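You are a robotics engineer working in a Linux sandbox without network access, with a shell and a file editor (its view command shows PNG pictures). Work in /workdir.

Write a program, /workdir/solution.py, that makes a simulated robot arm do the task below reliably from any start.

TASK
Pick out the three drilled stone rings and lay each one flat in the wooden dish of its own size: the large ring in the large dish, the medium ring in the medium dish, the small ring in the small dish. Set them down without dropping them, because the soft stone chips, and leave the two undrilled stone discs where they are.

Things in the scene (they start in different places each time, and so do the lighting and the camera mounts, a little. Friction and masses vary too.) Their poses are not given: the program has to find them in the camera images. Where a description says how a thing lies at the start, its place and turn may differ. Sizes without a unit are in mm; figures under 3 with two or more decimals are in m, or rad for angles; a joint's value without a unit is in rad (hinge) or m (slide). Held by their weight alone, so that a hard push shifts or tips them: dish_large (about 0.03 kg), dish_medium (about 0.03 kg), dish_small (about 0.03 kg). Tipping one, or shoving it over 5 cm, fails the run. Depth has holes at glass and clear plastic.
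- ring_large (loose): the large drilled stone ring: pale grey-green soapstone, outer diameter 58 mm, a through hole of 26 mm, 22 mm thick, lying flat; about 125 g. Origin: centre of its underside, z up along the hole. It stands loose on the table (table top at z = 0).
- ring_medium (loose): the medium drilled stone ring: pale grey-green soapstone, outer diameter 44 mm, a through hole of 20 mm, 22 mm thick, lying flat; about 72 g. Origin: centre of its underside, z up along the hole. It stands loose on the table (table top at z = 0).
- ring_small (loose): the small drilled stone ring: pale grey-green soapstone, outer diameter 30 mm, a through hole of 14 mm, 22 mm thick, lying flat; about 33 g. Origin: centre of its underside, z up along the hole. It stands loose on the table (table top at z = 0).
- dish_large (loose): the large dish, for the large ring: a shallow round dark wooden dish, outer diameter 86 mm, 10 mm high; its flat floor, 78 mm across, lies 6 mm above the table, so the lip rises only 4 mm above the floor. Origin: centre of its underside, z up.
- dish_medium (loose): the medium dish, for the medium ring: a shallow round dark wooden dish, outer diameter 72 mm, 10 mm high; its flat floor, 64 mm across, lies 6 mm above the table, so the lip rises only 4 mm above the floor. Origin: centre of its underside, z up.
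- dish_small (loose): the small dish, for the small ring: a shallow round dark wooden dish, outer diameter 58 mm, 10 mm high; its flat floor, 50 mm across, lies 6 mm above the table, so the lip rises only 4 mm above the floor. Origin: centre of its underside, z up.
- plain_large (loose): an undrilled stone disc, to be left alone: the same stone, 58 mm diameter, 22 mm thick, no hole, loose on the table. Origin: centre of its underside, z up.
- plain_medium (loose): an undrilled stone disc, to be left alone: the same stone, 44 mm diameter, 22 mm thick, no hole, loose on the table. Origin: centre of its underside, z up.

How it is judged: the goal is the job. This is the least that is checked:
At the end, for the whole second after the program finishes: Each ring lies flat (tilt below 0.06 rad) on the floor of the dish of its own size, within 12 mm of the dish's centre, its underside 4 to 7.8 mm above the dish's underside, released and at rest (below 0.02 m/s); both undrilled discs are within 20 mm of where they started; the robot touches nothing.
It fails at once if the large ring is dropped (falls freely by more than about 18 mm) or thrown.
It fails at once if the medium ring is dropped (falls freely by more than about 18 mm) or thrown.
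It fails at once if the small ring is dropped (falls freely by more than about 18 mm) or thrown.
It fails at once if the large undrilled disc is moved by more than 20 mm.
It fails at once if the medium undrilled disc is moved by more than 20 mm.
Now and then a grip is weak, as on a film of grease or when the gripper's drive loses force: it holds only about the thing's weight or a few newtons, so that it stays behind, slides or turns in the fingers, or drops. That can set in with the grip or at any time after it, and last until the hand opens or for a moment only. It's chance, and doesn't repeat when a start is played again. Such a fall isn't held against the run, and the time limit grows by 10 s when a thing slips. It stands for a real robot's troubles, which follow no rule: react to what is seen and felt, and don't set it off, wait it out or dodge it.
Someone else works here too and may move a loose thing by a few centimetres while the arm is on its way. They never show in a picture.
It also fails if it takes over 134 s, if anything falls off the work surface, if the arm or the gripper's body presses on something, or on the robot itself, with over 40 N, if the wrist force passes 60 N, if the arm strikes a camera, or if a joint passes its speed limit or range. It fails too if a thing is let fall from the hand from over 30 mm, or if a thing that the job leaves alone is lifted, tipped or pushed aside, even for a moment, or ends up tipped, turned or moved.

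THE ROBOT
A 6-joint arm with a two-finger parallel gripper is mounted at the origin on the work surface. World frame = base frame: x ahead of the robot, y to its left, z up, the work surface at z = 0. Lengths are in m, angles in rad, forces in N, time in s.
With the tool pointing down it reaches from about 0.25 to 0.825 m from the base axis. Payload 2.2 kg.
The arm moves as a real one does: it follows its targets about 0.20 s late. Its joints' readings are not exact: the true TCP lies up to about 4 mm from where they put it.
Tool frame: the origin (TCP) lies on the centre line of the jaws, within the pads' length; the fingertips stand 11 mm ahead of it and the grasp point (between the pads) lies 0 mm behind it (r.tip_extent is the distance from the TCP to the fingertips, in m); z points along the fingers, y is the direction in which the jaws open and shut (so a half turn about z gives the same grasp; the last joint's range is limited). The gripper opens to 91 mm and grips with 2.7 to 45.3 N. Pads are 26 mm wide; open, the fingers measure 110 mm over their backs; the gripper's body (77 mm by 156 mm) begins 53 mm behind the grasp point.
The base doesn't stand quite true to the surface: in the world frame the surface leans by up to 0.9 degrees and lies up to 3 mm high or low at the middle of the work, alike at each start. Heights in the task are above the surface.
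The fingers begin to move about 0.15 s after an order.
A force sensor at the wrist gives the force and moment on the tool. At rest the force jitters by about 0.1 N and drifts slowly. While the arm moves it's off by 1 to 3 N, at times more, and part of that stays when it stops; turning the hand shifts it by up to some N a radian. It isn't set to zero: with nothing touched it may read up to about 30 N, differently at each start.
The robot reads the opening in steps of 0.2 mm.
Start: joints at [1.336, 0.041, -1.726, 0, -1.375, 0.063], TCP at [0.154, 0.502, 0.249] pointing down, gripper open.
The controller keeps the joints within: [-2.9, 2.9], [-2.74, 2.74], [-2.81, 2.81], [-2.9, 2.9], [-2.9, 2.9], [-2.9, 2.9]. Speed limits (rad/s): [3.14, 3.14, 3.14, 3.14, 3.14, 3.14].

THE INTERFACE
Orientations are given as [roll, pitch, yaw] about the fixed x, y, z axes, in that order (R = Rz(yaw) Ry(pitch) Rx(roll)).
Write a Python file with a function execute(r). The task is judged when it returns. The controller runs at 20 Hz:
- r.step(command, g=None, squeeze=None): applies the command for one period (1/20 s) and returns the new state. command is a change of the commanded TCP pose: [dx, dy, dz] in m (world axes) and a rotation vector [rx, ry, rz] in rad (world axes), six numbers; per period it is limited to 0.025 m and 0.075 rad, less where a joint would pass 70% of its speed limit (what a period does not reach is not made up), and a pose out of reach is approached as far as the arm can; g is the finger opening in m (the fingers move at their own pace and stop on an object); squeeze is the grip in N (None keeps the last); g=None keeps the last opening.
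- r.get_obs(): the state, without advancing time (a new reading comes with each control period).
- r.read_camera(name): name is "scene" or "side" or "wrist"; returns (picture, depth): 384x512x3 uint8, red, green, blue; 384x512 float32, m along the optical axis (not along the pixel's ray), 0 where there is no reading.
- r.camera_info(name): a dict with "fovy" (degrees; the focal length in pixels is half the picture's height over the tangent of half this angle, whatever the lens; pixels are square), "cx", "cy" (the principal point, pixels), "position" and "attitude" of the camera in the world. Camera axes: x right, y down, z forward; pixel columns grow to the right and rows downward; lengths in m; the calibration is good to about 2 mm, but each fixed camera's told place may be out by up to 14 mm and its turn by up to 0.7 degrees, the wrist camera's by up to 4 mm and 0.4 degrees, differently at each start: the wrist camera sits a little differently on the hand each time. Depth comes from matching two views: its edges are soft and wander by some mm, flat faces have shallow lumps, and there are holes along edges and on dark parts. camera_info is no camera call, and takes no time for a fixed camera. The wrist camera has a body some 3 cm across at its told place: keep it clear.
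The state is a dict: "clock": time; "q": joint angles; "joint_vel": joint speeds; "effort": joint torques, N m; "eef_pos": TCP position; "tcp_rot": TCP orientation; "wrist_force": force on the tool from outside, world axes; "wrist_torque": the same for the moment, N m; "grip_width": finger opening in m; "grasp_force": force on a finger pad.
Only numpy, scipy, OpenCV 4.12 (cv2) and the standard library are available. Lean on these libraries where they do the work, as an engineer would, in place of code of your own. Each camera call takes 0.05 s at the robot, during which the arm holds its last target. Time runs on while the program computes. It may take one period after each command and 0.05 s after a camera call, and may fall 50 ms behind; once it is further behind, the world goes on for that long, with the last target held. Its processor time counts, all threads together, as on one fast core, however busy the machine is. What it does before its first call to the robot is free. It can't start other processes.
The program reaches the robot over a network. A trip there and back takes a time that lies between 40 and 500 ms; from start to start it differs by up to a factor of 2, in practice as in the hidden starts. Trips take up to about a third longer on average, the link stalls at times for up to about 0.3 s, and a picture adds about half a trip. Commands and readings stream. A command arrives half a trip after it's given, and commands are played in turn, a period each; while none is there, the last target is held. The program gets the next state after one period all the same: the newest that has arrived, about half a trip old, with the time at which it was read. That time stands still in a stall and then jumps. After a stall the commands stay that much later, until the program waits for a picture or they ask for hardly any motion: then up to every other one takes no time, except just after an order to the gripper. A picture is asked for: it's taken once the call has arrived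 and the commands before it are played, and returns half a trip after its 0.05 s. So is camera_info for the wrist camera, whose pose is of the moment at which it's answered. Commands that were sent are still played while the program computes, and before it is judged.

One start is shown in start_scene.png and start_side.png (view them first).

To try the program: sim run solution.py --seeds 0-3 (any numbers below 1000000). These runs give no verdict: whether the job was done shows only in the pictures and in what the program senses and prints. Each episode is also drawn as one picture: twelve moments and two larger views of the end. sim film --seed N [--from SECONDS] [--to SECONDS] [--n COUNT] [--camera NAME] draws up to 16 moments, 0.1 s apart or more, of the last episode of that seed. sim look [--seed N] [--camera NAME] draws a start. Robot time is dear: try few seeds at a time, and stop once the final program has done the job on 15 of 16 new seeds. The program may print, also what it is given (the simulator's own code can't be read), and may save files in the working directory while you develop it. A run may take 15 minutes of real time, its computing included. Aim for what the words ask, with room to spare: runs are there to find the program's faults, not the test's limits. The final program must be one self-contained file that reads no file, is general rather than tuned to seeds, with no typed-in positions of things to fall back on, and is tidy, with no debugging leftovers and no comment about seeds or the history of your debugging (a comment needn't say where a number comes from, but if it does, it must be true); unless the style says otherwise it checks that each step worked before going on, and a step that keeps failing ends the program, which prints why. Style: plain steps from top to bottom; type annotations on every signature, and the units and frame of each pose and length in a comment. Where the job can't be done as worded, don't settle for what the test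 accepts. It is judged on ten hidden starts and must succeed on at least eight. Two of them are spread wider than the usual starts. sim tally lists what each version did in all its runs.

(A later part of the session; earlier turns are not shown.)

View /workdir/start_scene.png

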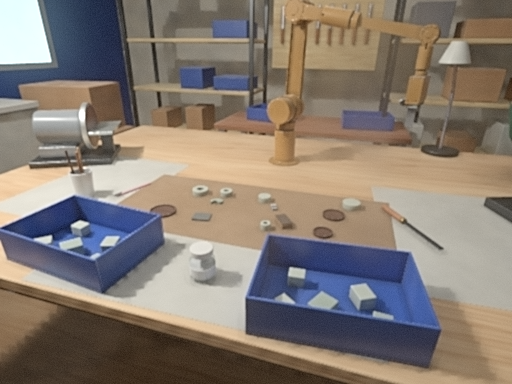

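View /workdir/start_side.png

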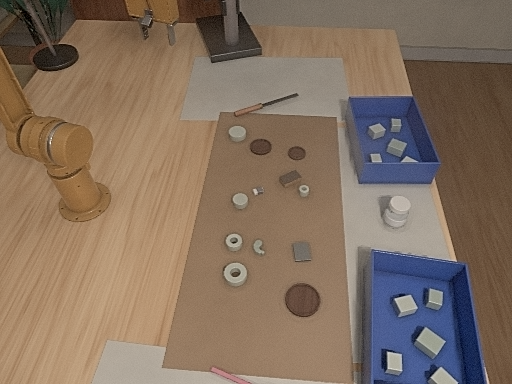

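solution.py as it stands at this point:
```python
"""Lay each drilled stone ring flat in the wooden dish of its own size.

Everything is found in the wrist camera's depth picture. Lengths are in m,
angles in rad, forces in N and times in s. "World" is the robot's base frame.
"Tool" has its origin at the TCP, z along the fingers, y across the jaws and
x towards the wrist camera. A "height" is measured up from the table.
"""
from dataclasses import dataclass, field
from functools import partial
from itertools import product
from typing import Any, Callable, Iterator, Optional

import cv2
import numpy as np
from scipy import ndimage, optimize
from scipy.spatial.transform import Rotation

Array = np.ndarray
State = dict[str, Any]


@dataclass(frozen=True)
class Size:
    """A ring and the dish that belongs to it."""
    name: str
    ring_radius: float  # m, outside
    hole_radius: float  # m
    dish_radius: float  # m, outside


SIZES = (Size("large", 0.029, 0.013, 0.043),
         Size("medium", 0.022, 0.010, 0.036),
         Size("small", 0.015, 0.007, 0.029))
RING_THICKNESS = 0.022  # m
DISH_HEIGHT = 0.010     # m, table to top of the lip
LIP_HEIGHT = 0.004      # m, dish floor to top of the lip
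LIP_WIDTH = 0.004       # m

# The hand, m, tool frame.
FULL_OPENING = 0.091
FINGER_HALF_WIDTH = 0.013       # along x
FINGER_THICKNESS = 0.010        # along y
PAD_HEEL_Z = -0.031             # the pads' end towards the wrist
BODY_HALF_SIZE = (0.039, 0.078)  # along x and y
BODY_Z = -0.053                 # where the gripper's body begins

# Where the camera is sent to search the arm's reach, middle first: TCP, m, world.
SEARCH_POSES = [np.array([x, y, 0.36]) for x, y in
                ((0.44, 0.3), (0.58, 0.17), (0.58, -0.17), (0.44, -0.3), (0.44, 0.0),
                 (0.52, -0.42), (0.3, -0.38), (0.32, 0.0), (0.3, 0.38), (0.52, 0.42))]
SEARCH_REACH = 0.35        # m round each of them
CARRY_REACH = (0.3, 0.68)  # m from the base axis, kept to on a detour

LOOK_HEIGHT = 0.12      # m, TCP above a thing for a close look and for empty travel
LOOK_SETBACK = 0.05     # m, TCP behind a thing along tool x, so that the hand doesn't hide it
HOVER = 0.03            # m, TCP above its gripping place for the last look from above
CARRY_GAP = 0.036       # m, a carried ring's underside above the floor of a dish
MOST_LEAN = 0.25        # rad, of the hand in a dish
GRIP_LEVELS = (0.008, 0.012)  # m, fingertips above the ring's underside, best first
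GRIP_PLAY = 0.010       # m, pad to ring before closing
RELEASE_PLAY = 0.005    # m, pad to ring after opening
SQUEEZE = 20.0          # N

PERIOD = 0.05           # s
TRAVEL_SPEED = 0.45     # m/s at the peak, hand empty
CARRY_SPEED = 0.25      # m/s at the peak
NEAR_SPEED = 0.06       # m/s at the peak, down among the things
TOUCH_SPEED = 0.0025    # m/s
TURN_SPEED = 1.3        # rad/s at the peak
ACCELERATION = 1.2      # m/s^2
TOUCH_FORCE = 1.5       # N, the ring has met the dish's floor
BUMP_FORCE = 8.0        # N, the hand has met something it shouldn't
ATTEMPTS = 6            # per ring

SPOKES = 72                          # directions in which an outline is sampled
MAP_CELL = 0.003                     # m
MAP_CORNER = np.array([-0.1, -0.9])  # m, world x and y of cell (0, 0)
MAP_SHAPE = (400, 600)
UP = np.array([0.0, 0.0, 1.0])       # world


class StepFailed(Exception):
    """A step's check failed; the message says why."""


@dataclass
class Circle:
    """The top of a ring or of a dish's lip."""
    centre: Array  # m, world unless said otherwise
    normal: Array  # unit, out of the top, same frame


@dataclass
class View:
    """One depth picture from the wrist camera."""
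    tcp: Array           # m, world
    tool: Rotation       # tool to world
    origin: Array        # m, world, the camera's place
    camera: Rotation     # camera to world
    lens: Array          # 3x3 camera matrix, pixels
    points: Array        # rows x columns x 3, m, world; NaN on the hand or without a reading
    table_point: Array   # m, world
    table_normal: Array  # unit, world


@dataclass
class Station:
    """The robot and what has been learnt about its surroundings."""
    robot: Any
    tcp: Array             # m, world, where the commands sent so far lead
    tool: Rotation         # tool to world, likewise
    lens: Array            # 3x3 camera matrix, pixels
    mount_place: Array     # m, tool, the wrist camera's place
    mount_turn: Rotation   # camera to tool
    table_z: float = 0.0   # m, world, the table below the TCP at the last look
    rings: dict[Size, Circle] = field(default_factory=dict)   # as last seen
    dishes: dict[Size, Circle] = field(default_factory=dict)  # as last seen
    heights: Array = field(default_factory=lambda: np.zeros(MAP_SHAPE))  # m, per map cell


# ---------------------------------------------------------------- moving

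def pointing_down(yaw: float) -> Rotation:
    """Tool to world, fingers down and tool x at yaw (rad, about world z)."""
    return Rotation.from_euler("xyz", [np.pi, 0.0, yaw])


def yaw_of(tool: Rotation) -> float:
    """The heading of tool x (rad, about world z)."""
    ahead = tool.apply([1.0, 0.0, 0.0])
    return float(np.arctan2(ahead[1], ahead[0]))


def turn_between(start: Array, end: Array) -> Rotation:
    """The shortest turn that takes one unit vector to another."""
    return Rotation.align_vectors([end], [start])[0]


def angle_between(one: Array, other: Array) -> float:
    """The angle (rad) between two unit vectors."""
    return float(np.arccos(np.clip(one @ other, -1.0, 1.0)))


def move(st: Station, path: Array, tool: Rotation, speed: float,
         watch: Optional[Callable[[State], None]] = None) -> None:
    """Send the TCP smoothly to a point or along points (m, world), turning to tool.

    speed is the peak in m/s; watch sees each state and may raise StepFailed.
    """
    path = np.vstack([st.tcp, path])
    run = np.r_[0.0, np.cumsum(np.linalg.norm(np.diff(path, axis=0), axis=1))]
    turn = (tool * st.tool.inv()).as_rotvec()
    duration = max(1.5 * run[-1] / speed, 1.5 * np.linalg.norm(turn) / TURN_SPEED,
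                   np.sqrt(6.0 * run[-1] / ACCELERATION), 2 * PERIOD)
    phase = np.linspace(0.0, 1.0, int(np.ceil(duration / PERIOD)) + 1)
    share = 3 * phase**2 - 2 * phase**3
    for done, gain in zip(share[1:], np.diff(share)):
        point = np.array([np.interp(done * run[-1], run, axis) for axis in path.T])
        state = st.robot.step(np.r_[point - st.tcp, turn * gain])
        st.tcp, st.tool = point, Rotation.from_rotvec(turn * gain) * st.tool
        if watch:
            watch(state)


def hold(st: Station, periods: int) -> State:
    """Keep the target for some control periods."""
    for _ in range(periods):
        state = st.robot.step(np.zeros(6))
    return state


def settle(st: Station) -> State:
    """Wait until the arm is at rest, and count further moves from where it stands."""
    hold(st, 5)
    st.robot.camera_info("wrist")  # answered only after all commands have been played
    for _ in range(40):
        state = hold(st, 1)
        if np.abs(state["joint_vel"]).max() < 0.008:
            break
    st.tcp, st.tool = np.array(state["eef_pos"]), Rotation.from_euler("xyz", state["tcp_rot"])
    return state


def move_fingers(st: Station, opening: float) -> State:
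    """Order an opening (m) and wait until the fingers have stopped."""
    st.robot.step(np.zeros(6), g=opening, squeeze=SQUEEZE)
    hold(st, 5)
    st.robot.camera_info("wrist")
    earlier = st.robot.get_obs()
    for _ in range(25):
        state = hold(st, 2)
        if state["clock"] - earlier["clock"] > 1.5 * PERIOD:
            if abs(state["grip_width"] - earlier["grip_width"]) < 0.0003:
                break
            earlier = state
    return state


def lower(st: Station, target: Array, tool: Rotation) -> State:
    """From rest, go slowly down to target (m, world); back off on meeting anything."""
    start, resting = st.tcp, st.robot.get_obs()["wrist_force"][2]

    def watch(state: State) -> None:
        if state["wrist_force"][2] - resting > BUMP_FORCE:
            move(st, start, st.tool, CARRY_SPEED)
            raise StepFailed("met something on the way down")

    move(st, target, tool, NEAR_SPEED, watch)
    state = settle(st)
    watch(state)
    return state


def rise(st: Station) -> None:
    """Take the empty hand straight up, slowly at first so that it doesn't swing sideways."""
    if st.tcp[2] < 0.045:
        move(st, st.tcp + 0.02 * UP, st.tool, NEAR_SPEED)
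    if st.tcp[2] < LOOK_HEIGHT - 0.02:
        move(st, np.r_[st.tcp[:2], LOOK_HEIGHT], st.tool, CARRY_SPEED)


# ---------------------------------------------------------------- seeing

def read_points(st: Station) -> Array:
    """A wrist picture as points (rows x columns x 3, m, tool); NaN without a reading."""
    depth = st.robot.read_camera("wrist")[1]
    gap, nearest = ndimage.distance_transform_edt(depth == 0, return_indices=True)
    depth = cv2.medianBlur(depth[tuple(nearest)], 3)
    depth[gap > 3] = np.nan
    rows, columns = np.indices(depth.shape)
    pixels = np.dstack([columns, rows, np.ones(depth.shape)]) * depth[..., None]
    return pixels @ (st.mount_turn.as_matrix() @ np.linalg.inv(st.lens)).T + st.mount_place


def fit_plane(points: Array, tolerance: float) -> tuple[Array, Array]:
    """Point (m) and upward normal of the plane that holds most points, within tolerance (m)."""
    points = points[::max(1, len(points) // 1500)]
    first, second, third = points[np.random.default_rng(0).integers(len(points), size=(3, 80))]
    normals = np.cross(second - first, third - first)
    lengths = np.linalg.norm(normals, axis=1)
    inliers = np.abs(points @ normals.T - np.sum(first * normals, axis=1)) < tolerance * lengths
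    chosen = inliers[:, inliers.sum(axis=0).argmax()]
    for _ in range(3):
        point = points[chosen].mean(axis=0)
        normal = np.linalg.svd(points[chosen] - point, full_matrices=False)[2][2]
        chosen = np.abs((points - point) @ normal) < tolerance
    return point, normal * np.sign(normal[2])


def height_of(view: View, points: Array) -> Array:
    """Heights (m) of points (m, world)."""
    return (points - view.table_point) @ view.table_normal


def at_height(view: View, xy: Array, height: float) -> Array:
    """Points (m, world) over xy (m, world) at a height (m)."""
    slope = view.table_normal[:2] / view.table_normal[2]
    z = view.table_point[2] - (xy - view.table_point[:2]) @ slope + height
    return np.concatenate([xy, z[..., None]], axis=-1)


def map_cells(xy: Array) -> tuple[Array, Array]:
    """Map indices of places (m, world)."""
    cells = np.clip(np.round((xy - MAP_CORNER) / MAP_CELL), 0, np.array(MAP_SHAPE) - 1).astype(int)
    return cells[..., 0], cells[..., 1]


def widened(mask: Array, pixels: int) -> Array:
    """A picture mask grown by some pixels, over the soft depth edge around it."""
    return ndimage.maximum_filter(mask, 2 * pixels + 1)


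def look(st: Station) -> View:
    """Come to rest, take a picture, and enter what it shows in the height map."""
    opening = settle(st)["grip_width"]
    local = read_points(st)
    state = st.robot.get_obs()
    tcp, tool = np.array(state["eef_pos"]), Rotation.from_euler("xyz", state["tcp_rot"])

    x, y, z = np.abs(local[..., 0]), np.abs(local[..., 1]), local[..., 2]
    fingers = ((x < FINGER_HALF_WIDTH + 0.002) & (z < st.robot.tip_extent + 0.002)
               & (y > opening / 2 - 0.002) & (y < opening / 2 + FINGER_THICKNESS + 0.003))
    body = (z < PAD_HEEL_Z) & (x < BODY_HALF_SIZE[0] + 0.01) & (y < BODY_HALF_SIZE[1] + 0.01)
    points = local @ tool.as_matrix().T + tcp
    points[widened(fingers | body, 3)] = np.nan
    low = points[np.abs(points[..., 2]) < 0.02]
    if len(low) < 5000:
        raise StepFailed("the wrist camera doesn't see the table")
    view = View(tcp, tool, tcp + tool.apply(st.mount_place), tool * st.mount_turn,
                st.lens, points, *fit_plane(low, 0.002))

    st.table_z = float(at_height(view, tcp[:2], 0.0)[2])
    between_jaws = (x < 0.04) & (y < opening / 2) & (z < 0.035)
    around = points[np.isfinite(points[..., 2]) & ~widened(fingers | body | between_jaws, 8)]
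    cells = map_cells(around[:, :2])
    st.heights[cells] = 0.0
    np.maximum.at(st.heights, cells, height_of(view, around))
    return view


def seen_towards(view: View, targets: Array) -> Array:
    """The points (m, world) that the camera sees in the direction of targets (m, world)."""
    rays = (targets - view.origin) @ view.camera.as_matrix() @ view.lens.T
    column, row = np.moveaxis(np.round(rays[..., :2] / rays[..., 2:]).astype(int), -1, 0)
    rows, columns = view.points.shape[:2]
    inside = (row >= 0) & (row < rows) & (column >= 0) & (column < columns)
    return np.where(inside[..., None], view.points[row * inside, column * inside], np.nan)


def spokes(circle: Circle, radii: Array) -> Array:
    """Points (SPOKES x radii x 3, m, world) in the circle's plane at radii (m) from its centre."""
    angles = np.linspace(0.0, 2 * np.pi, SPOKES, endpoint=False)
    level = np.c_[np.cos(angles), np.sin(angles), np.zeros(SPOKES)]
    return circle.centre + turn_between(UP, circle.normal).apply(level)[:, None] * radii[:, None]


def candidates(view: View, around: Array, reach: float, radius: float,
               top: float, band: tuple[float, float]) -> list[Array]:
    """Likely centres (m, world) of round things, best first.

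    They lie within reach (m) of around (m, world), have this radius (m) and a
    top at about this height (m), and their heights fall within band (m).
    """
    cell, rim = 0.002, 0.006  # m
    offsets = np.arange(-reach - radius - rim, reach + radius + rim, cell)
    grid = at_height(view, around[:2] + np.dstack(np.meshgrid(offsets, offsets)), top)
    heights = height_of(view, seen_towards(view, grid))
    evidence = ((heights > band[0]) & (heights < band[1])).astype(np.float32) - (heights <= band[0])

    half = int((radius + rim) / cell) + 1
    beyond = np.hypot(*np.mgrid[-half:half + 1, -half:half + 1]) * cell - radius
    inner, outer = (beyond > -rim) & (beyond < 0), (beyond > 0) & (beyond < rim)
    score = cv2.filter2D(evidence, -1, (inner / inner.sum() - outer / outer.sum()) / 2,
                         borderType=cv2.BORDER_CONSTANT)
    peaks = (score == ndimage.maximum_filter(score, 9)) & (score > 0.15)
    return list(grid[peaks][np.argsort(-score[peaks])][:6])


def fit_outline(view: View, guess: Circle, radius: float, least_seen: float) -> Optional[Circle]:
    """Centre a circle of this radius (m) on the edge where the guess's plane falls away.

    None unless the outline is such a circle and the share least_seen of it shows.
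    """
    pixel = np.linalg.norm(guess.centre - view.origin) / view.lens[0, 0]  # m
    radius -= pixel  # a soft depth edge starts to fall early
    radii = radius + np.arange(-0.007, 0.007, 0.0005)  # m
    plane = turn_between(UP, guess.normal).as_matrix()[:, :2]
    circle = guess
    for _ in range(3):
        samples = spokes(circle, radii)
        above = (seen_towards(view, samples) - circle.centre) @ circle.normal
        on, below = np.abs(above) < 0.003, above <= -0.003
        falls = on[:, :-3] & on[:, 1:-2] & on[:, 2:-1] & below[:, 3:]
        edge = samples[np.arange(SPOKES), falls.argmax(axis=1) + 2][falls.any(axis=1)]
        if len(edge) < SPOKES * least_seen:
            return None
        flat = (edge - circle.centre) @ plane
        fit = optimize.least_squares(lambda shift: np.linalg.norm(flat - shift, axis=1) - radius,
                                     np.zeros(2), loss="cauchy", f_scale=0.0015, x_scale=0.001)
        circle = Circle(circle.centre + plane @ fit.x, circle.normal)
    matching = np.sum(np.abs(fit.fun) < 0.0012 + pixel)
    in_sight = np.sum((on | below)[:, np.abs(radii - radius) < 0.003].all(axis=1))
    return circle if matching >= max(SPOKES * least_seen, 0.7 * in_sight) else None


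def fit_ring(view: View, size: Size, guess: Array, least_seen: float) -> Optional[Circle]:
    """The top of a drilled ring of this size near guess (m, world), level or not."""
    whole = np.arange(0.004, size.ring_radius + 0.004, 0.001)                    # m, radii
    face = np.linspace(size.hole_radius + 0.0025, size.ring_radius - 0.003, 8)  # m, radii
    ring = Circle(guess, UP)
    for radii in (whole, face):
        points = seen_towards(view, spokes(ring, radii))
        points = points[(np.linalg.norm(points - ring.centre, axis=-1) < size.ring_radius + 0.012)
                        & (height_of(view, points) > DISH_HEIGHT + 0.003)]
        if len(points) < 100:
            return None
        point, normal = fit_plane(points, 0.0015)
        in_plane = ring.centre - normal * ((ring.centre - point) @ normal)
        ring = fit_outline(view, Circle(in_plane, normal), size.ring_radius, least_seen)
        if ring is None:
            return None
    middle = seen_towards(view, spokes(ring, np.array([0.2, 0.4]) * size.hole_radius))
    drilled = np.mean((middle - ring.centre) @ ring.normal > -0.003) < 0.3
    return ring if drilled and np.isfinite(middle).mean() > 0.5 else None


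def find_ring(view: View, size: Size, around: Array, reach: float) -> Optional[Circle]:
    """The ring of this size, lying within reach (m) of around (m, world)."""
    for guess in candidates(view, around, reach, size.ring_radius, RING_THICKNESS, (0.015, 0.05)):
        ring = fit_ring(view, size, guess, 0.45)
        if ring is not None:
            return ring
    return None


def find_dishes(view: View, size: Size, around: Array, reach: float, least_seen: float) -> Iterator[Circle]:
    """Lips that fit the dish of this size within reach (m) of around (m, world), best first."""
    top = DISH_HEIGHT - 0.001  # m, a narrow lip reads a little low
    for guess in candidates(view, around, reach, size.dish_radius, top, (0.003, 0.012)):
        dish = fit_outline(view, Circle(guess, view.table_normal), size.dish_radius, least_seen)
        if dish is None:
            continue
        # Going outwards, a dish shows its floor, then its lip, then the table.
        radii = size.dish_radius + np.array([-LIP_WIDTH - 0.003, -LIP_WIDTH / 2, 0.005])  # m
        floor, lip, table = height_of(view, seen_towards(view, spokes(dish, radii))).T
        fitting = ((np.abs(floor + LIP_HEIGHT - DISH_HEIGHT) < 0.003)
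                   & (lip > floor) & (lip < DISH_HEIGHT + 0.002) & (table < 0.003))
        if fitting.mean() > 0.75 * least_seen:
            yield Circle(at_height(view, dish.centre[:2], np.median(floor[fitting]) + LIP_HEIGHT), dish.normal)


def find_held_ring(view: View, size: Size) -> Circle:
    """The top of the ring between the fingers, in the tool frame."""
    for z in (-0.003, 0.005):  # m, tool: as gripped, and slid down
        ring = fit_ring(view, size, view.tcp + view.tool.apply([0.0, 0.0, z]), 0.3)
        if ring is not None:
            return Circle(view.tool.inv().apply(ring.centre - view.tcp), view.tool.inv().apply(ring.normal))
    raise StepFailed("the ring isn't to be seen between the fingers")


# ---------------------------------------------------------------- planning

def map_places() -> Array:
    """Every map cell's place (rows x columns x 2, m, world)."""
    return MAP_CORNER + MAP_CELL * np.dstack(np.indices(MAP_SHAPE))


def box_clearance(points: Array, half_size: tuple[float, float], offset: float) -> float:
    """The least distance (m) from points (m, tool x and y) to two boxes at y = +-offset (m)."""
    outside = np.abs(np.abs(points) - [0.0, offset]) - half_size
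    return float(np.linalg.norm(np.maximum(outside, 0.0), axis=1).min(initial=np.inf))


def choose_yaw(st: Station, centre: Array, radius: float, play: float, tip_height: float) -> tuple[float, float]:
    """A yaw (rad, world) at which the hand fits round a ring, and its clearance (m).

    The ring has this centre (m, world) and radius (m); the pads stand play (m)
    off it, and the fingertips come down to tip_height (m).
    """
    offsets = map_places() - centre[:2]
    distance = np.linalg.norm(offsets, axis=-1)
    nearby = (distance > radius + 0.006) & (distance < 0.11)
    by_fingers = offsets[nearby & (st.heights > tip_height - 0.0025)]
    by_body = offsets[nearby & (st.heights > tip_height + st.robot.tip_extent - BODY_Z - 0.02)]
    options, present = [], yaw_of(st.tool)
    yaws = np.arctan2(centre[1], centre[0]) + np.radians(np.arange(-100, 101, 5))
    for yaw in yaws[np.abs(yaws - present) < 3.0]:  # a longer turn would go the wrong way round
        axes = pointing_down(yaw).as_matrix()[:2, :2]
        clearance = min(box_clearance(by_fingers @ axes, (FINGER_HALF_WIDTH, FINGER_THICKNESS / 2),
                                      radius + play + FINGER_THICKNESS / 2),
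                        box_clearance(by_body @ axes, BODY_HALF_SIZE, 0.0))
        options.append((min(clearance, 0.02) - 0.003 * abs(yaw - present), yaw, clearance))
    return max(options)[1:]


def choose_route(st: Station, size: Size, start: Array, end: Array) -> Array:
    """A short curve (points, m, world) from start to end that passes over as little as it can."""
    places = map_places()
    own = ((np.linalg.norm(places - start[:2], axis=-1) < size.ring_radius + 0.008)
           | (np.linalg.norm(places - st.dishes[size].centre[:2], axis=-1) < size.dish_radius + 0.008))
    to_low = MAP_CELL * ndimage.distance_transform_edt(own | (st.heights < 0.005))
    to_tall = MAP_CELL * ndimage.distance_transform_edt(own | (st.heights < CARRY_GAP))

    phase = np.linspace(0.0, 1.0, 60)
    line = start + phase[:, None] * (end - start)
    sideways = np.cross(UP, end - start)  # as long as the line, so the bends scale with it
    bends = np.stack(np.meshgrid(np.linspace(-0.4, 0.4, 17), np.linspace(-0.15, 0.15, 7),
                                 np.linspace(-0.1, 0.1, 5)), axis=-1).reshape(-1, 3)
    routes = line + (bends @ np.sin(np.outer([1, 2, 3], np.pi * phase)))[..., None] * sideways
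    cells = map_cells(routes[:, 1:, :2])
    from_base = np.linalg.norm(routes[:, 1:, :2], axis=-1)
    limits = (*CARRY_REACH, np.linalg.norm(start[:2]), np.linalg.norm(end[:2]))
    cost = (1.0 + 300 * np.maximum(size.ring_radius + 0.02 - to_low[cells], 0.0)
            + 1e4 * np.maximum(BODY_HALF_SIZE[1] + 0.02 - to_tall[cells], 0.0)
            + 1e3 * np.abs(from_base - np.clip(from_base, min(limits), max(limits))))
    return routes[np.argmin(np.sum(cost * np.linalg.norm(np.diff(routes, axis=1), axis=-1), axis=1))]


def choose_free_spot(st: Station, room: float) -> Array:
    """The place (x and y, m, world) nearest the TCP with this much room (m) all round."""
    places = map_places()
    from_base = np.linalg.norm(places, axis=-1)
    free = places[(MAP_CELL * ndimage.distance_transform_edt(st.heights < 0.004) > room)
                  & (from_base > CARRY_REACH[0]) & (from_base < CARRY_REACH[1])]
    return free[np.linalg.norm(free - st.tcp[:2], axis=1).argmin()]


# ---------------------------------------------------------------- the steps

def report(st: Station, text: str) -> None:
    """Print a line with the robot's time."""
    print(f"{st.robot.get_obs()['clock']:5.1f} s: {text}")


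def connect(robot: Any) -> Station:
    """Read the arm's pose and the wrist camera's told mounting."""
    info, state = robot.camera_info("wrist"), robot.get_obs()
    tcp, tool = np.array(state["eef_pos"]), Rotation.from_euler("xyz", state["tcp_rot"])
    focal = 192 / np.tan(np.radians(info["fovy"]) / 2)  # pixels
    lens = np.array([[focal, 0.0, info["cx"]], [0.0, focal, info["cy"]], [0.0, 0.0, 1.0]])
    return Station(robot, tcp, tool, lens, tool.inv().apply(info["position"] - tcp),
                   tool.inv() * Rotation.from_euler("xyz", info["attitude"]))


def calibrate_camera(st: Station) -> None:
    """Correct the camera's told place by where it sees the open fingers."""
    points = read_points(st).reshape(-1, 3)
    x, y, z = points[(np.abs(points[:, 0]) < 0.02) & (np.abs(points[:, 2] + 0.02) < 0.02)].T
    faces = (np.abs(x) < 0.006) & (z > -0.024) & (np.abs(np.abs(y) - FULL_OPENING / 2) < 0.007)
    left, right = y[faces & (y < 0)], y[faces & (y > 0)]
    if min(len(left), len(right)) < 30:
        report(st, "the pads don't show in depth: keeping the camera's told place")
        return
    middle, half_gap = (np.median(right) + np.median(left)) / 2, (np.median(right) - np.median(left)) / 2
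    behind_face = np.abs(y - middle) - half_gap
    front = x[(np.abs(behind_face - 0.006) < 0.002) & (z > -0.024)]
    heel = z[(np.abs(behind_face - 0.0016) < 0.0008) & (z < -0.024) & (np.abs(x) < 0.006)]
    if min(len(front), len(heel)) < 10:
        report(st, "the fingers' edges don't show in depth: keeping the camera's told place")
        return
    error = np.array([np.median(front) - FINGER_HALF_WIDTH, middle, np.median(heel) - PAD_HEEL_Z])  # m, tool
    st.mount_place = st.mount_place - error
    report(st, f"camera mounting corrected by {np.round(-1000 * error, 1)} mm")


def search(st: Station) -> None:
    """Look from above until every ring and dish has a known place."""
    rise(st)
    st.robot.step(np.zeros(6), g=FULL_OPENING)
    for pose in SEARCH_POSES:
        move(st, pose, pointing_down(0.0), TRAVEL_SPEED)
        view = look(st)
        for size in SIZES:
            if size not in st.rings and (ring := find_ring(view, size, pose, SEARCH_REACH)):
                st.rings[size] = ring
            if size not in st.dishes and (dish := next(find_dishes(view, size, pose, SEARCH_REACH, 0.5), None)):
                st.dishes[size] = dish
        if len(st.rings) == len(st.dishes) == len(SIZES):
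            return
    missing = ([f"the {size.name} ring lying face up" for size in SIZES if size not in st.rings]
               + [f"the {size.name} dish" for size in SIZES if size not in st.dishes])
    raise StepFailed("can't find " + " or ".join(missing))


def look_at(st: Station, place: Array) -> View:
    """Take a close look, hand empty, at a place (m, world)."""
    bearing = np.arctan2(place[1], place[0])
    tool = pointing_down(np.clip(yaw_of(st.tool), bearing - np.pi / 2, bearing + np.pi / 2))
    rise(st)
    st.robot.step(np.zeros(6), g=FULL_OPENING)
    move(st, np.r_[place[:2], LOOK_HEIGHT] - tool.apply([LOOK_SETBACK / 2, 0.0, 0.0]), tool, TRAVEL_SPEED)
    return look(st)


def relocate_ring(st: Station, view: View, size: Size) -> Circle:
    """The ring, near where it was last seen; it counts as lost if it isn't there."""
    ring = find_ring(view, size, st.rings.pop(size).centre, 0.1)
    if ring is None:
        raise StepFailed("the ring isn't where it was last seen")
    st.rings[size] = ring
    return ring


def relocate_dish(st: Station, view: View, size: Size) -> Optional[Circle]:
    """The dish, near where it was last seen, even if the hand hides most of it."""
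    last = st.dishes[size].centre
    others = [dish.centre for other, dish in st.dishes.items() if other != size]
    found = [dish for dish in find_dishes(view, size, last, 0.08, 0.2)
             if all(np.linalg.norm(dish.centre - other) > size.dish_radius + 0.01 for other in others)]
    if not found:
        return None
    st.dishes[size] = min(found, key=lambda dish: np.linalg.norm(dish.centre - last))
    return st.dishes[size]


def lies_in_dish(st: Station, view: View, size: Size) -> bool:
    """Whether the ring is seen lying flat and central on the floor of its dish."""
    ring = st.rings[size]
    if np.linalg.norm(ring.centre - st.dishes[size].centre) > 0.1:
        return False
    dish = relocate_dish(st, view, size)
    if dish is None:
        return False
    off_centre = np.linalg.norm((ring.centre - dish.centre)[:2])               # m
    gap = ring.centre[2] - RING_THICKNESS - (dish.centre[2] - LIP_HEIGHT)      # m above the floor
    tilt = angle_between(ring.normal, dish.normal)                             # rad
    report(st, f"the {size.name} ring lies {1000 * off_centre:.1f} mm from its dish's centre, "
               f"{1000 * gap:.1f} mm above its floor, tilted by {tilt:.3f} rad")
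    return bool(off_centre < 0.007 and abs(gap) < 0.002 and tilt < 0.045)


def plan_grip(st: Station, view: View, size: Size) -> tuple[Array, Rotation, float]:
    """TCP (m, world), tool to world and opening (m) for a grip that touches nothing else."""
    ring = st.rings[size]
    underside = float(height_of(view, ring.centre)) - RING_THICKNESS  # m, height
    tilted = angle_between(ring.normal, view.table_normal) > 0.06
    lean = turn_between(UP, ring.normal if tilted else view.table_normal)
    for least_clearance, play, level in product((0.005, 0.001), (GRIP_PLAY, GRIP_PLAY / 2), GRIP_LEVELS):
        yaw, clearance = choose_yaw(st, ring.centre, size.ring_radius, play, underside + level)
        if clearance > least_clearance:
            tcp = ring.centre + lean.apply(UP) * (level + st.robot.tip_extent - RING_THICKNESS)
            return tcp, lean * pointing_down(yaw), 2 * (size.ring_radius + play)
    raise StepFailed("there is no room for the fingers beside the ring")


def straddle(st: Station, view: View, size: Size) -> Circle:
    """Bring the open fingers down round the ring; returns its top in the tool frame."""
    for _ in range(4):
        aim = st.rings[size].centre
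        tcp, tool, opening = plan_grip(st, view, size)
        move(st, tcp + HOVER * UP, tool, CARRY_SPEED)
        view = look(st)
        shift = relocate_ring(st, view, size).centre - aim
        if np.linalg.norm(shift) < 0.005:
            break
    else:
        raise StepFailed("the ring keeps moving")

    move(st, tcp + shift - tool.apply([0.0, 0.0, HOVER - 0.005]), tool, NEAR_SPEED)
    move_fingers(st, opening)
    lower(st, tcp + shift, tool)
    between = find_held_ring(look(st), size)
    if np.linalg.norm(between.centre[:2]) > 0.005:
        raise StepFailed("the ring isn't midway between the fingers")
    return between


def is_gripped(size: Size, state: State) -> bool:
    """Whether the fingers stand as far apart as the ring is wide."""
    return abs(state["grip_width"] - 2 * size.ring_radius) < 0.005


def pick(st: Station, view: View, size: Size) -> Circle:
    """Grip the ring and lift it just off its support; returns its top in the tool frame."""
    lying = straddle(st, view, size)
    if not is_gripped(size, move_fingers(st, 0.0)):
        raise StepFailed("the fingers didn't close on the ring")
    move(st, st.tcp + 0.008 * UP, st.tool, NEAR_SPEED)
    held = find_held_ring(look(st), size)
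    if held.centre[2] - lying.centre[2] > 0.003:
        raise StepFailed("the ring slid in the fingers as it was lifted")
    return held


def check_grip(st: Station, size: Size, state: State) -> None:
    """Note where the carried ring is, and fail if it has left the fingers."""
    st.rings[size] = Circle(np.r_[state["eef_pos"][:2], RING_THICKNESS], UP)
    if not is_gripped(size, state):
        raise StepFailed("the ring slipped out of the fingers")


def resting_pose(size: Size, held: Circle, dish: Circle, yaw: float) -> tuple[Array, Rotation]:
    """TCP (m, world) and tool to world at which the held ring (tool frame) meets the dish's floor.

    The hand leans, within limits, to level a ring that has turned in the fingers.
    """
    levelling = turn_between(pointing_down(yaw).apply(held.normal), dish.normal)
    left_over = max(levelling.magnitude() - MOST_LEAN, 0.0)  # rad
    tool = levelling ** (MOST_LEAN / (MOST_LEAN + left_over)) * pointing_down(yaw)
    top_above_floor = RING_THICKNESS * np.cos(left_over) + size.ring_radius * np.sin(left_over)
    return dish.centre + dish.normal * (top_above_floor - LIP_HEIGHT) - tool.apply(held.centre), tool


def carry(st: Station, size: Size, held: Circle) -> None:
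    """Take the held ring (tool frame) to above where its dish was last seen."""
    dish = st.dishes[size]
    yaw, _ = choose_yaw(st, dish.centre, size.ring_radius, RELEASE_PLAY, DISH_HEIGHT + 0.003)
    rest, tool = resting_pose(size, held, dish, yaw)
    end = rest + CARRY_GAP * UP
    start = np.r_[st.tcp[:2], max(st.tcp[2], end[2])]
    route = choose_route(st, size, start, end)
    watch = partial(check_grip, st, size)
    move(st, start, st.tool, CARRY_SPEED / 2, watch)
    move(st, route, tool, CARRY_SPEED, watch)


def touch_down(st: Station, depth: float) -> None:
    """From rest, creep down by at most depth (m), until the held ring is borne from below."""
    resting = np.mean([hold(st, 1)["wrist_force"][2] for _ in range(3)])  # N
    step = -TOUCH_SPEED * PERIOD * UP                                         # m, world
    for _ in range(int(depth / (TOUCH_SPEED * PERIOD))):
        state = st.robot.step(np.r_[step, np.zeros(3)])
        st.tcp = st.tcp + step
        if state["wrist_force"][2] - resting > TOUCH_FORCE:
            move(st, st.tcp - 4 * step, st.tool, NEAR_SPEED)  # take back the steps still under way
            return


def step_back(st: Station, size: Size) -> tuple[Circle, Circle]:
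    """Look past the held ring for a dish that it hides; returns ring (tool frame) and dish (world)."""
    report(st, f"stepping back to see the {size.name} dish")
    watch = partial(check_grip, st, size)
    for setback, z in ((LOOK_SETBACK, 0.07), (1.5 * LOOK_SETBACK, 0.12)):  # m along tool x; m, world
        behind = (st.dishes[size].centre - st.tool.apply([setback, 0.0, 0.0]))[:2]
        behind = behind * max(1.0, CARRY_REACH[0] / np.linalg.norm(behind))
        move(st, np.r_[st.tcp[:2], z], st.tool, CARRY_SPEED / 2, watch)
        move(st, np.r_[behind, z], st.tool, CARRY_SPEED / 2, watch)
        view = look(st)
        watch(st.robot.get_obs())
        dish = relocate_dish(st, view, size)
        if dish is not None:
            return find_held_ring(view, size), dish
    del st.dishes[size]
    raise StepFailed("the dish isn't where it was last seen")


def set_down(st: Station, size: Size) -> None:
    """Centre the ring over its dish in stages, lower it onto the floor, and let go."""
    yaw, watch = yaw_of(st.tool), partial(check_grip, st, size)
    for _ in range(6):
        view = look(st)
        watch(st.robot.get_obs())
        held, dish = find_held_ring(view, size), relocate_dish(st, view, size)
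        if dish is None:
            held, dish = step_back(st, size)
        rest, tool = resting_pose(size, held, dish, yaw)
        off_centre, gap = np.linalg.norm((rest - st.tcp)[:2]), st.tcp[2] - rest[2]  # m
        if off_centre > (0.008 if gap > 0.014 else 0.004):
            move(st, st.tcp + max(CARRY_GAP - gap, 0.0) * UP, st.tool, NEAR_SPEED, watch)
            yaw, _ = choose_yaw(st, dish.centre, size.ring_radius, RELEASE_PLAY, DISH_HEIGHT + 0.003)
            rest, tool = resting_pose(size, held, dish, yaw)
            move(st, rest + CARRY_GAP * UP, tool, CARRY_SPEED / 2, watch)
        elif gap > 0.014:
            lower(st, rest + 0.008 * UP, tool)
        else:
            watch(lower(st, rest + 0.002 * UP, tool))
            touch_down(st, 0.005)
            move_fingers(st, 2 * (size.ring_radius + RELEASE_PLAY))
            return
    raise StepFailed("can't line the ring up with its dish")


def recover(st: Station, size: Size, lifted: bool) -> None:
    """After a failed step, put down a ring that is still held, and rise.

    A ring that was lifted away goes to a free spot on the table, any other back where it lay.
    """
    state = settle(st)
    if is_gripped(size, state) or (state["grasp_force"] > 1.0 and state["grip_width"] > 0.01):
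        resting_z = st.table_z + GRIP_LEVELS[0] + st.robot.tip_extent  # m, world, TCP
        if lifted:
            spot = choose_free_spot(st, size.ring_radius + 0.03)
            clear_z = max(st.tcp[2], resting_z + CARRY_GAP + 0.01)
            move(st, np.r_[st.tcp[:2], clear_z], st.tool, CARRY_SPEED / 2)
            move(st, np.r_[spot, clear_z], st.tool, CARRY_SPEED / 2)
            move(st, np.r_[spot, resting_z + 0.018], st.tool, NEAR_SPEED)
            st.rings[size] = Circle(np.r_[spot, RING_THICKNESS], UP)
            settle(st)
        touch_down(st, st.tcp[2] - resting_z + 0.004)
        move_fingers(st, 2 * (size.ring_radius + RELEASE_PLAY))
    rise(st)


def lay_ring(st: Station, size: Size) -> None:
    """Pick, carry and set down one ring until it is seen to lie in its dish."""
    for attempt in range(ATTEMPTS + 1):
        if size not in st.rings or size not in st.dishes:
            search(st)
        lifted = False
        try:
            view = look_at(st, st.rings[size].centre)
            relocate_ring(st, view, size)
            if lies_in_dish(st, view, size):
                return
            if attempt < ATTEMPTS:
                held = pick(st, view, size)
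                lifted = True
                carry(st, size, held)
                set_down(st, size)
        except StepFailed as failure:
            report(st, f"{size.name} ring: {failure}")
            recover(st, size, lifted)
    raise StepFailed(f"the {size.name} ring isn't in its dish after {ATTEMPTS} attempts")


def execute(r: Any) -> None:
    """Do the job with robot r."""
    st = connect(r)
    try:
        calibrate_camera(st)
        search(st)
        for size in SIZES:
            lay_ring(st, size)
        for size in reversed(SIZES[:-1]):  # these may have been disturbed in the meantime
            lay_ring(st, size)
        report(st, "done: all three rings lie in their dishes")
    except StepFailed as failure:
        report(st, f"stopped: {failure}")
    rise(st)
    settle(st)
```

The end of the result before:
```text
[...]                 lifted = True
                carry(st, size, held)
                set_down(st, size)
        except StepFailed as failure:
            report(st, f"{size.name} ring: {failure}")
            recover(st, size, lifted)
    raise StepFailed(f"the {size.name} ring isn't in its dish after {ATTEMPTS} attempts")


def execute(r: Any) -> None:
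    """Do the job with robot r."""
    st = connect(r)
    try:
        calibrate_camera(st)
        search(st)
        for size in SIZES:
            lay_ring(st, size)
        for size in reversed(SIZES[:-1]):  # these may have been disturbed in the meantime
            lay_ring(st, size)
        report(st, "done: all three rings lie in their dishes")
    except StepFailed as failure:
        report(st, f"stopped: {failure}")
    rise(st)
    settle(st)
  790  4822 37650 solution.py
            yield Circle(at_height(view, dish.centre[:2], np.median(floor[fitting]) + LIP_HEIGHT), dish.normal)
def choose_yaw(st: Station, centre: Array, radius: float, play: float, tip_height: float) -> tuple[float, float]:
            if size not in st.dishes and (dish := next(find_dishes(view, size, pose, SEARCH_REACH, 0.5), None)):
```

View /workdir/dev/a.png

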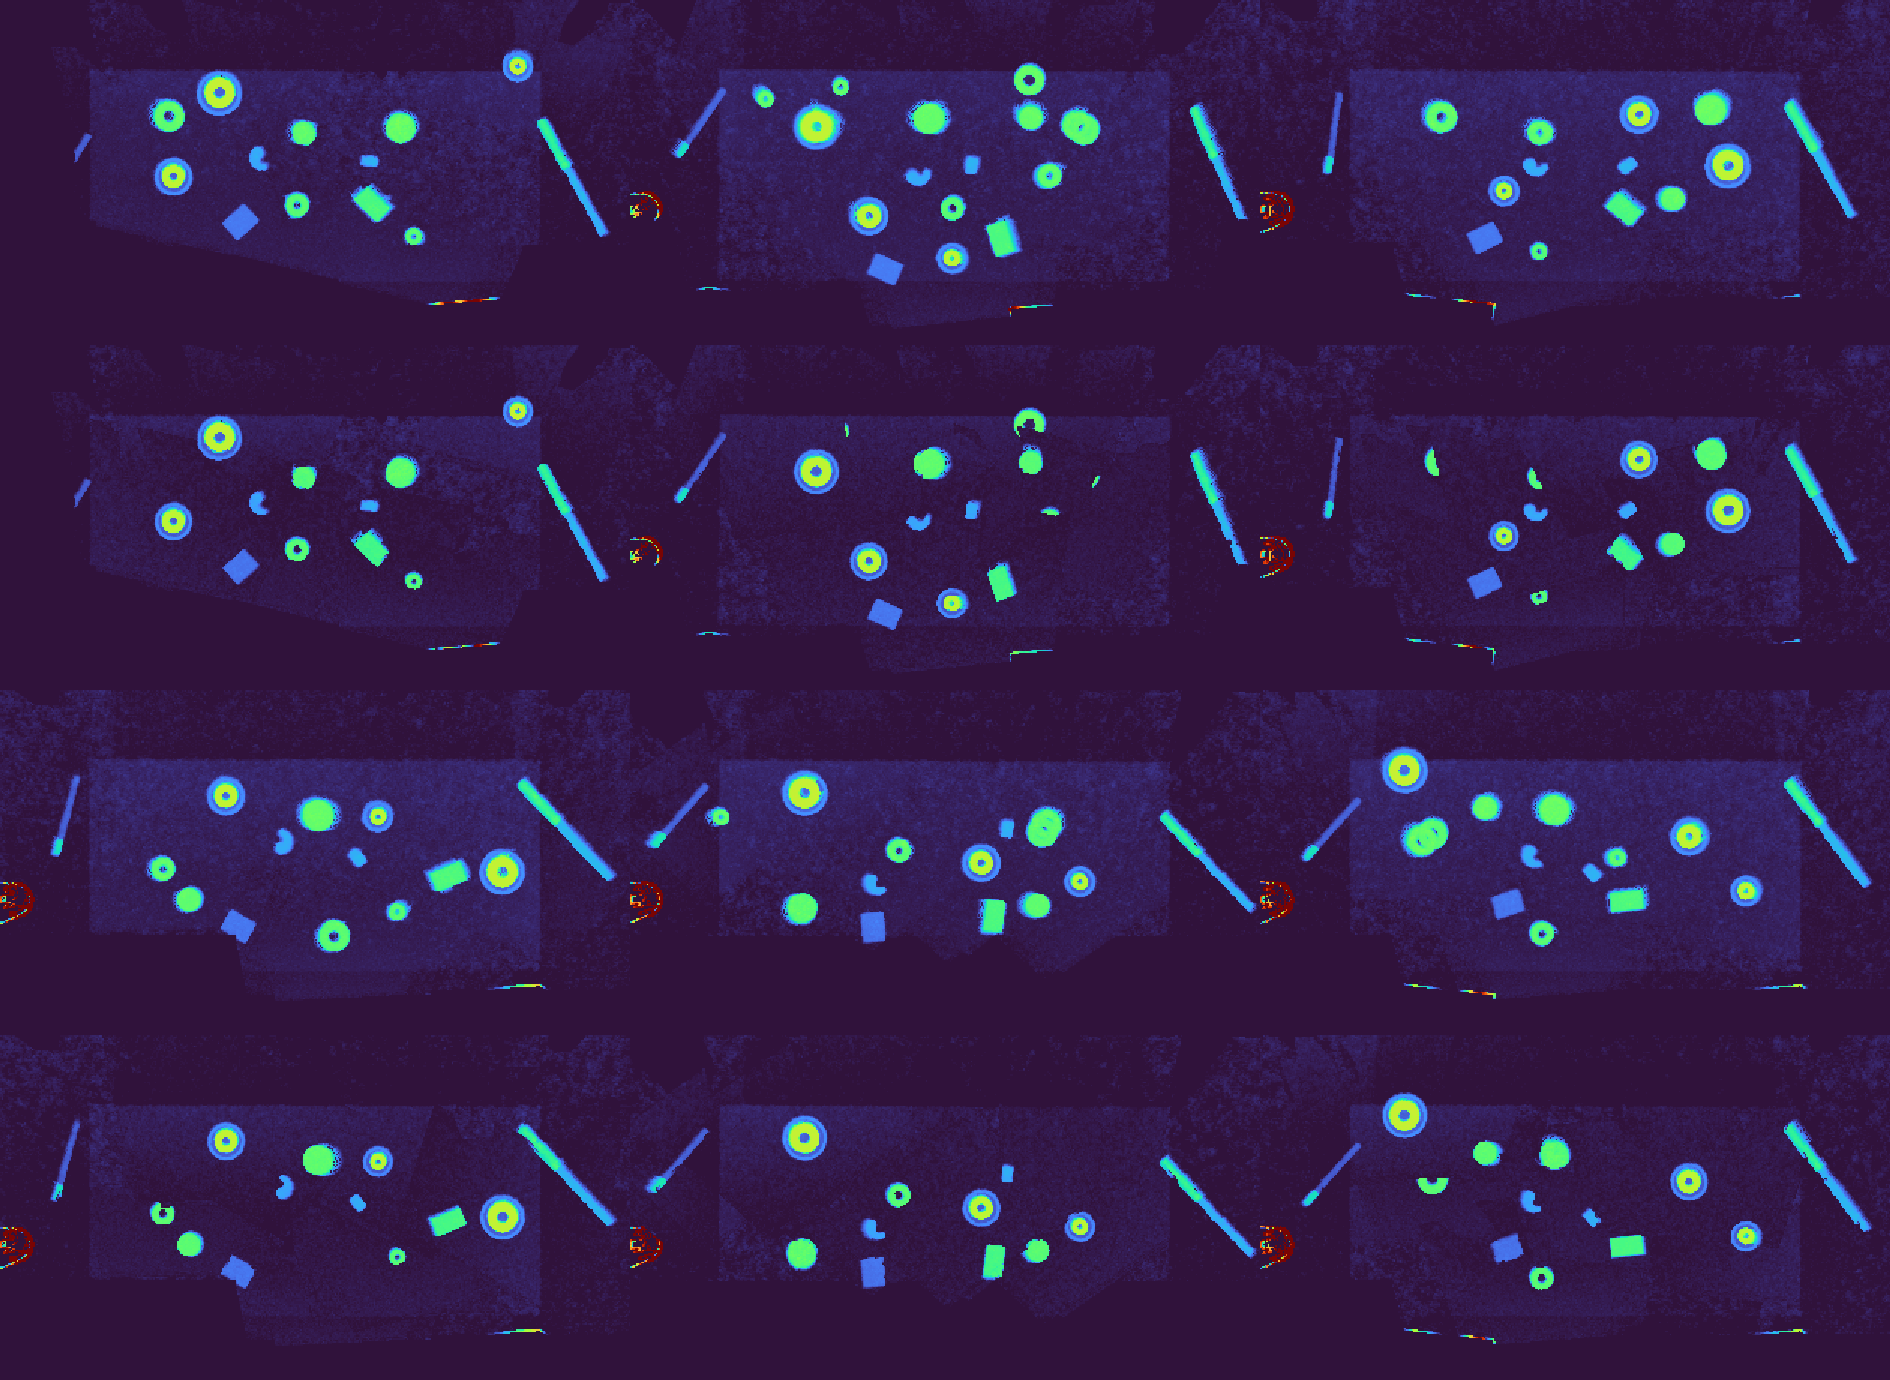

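```bash
cd /workdir; python3 - <<'E'
s=open('solution.py').read()
def rep(a,b):
    global s
    assert a in s,a
    s=s.replace(a,b)
a=s.index("def choose_yaw");b=s.index("    options, present")
s=s[:a]+'''def choose_yaw(st: Station, place: Array, tip_height: float, normal: Array,
               radius: float, play: float) -> tuple[float, float]:
    """A yaw (rad, world) at which the hand fits round a ring, and its clearance (m).

    The fingertips come down round place (m, world) to tip_height (m), square to
    normal (unit, world). The pads stand play (m) off a ring of this radius (m).
    """
    offsets = map_places() - place[:2]                                         # m, world
    distance = np.linalg.norm(offsets, axis=-1)                                # m
    above_tips = st.heights - (tip_height - offsets @ normal[:2] / normal[2])  # m
    nearby = (distance > radius + 0.006) & (distance < 0.11)
    by_fingers = offsets[nearby & (above_tips > -0.0025)]
    by_body = offsets[nearby & (above_tips > st.robot.tip_extent - BODY_Z - 0.02)]
'''+s[b:]
rep("np.arctan2(centre[1], centre[0])","np.arctan2(place[1], place[0])")
rep('''def choose_route(''','''def choose_dish_yaw(st: Station, size: Size) -> float:
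    """A yaw (rad, world) at which the fingers can let go in the dish."""
    return choose_yaw(st, st.dishes[size].centre, DISH_HEIGHT + 0.003, UP, size.ring_radius, RELEASE_PLAY)[0]


def choose_route(''')
rep('''    dish = st.dishes[size]
    yaw, _ = choose_yaw(st, dish.centre, size.ring_radius, RELEASE_PLAY, DISH_HEIGHT + 0.003)
    rest, tool = resting_pose(size, held, dish, yaw)
    end = rest + CARRY_GAP * UP
    start = np.r_[st.tcp[:2], max(st.tcp[2], end[2])]
''','''    rest, tool = resting_pose(size, held, st.dishes[size], choose_dish_yaw(st, size))
    end = rest + CARRY_GAP * UP                        # m, world
    start = np.r_[st.tcp[:2], max(st.tcp[2], end[2])]  # m, world
''')
rep("yaw, _ = choose_yaw(st, dish.centre, size.ring_radius, RELEASE_PLAY, DISH_HEIGHT + 0.003)","yaw = choose_dish_yaw(st, size)")
a=s.index("    underside = float(");b=s.index('    raise StepFailed("there is no room')
s=s[:a]+'''    normal = ring.normal if angle_between(ring.normal, view.table_normal) > 0.06 else view.table_normal
    for least_clearance, play, level in product((0.005, 0.001), (GRIP_PLAY, GRIP_PLAY / 2), GRIP_LEVELS):
        tips = ring.centre + normal * (level - RING_THICKNESS)  # m, world, midway between the fingertips
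        yaw, clearance = choose_yaw(st, tips, float(height_of(view, tips)), normal, size.ring_radius, play)
        if clearance > least_clearance:
            tool = turn_between(UP, normal) * pointing_down(yaw)
            return tips + normal * st.robot.tip_extent, tool, 2 * (size.ring_radius + play)
'''+s[b:]
rep('''    """The ring of this size, lying within reach (m) of around (m, world)."""''','''    """The ring of this size, lying face up within reach (m) of around (m, world)."""''')
rep('''        ring = fit_ring(view, size, guess, 0.45)
        if ring is not None:''','''        ring = fit_ring(view, size, guess, 0.45)
        if ring is not None and angle_between(ring.normal, UP) < MOST_TILT:''')
rep("GRIP_LEVELS = (","MOST_TILT = 0.6         # rad, of a ring that can still be gripped from above\nGRIP_LEVELS = (")
rep("# m, TCP above a thing for a close look and for empty travel","# m, world z of the TCP for a close look and for empty travel")
rep("NEAR_SPEED = 0.06       # m/s at the peak, down among the things\n","NEAR_SPEED = 0.06       # m/s at the peak, close to the things\nLOWER_SPEED = 0.03      # m/s at the peak, going down among them\n")
rep("move(st, target, tool, NEAR_SPEED, watch)","move(st, target, tool, LOWER_SPEED, watch)")
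rep("default_factory=lambda: np.zeros(MAP_SHAPE)","default_factory=partial(np.zeros, MAP_SHAPE)")
rep('''    st.dishes[size] = min(found, key=lambda dish: np.linalg.norm(dish.centre - last))''','''    st.dishes[size] = found[np.argmin([np.linalg.norm(dish.centre - last) for dish in found])]''')
rep('''        fit = optimize.least_squares(lambda shift: np.linalg.norm(flat - shift, axis=1) - radius,
                                     np.zeros(2), loss="cauchy", f_scale=0.0015, x_scale=0.001)''','''        fit = optimize.least_squares(off_circle, np.zeros(2), args=(flat, radius),
                                     loss="cauchy", f_scale=0.0015, x_scale=0.001)''')
rep('''def fit_outline(''','''def off_circle(centre: Array, points: Array, radius: float) -> Array:
    """How far (m) points lie outside a circle; all in m, in one plane's frame."""
    return np.linalg.norm(points - centre, axis=1) - radius


def fit_outline(''')
rep('''            yield Circle(at_height(view, dish.centre[:2], np.median(floor[fitting]) + LIP_HEIGHT), dish.normal)''','''            lip_top = np.median(floor[fitting]) + LIP_HEIGHT  # m, height
            yield Circle(at_height(view, dish.centre[:2], lip_top), dish.normal)''')
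rep('''            if size not in st.rings and (ring := find_ring(view, size, pose, SEARCH_REACH)):
                st.rings[size] = ring
            if size not in st.dishes and (dish := next(find_dishes(view, size, pose, SEARCH_REACH, 0.5), None)):
                st.dishes[size] = dish
''','''            if ring := find_ring(view, size, pose, SEARCH_REACH):
                st.rings.setdefault(size, ring)
            if dish := next(find_dishes(view, size, pose, SEARCH_REACH, 0.5), None):
                st.dishes.setdefault(size, dish)
''')
rep('''def set_down(st: Station, size: Size) -> None:
    """Centre the ring over its dish in stages, lower it onto the floor, and let go."""''','''def set_down(st: Station, size: Size, picked: Circle) -> None:
    """Centre the ring over its dish in stages, lower it onto the floor, and let go.

    picked is the ring's top (tool frame) as it was lifted.
    """''')
rep('''            move_fingers(st, 2 * (size.ring_radius + RELEASE_PLAY))
            return
''','''            move_fingers(st, 2 * (size.ring_radius + RELEASE_PLAY))
            slid = np.linalg.norm(held.centre - picked.centre)  # m
            if slid > 0.002:
                report(st, f"the {size.name} ring had slid {1000 * slid:.0f} mm in the fingers on the way")
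            return
''')
rep("set_down(st, size)\n","set_down(st, size, held)\n")
rep("    step = -TOUCH_SPEED * PERIOD * UP                                         # m, world","    step = -TOUCH_SPEED * PERIOD * UP  # m, world")
rep("    points = read_points(st).reshape(-1, 3)\n","    points = read_points(st).reshape(-1, 3)  # m, tool, like all lengths below\n")
rep("    local = read_points(st)\n","    local = read_points(st)  # m, tool\n")
rep('''    opening = settle(st)["grip_width"]\n''','''    opening = settle(st)["grip_width"]  # m\n''')
rep("        aim = st.rings[size].centre\n","        aim = st.rings[size].centre  # m, world\n")
rep(".centre - aim\n",".centre - aim  # m, world\n")
rep("    last = st.dishes[size].centre\n","    last = st.dishes[size].centre  # m, world\n")
rep('''["wrist_force"][2]

    def watch''','''["wrist_force"][2]  # m, world; N

    def watch''')
rep('''# The hand, m, tool frame.
FULL_OPENING = 0.091
FINGER_HALF_WIDTH = 0.013       # along x
FINGER_THICKNESS = 0.010        # along y
PAD_HEEL_Z = -0.031             # the pads' end towards the wrist
BODY_HALF_SIZE = (0.039, 0.078)  # along x and y
BODY_Z = -0.053                 # where''','''# The hand, m, tool frame.
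FULL_OPENING = 0.091
FINGER_HALF_WIDTH = 0.013        # along x
FINGER_THICKNESS = 0.010         # along y
PAD_HEEL_Z = -0.031              # the pads' end towards the wrist
BODY_HALF_SIZE = (0.039, 0.078)  # along x and y
BODY_Z = -0.053                  # where''')
open('solution.py','w').write(s)
f=open('dev/mkf.py').read()
f=f.replace("F={'A'","""F={'D':'''
once=set()
_td=touch_down
def touch_down(st,depth):
    w=st.robot.get_obs()['grip_width'];k='L' if w>.05 else 'M' if w>.036 else 'S'
    if k!='S' and k not in once:
        once.add(k);move(st,st.tcp+.005*UP,st.tool,.05);move(st,st.tcp+st.tool.apply([0,.052,0] if k=='L' else [.042,0,0]),st.tool,.05);settle(st);depth=.01
    _td(st,depth)
''','A'""")
open('dev/mkf.py','w').write(f)
E
grep -n lambda solution.py; awk 'length>110' solution.py; python3 dev/mkf.py; sim run dev/faultD.py --seeds 6
```

```text
seed 6: ran (114.74 s, 2.23 s of it while the program computed)
  peaks (forces smoothed over 0.04 s; joint_speed as a share of its limit): {'wrist_N': 6.74, 'joint_speed': 0.36}
  printed:
    tag 37240
      0.2 s: camera mounting corrected by [-0.5 -1.2  2.4] mm
     32.7 s: the large ring lies 56.7 mm from its dish's centre, 0.2 mm above its floor, tilted by 0.250 rad
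     50.9 s: the large ring lies 0.8 mm from its dish's centre, 0.1 mm above its floor, tilted by 0.006 rad
     73.0 s: the medium ring lies 50.9 mm from its dish's centre, -0.7 mm above its floor, tilted by 0.327 rad
     89.5 s: the medium ring lies 0.8 mm from its dish's centre, 0.0 mm above its floor, tilted by 0.009 rad
    108.4 s: the small ring lies 0.6 mm from its dish's centre, 0.1 mm above its floor, tilted by 0.008 rad
    110.4 s: the medium ring lies 0.7 mm from its dish's centre, 0.0 mm above its floor, tilted by 0.001 rad
    112.9 s: the large ring lies 0.5 mm from its dish's centre, 0.0 mm above its floor, tilted by 0.007 rad
    112.9 s: done: all three rings lie in their dishes
seed 6 drawn, picture: /workdir/pics/film_19_6.png
1 run
```

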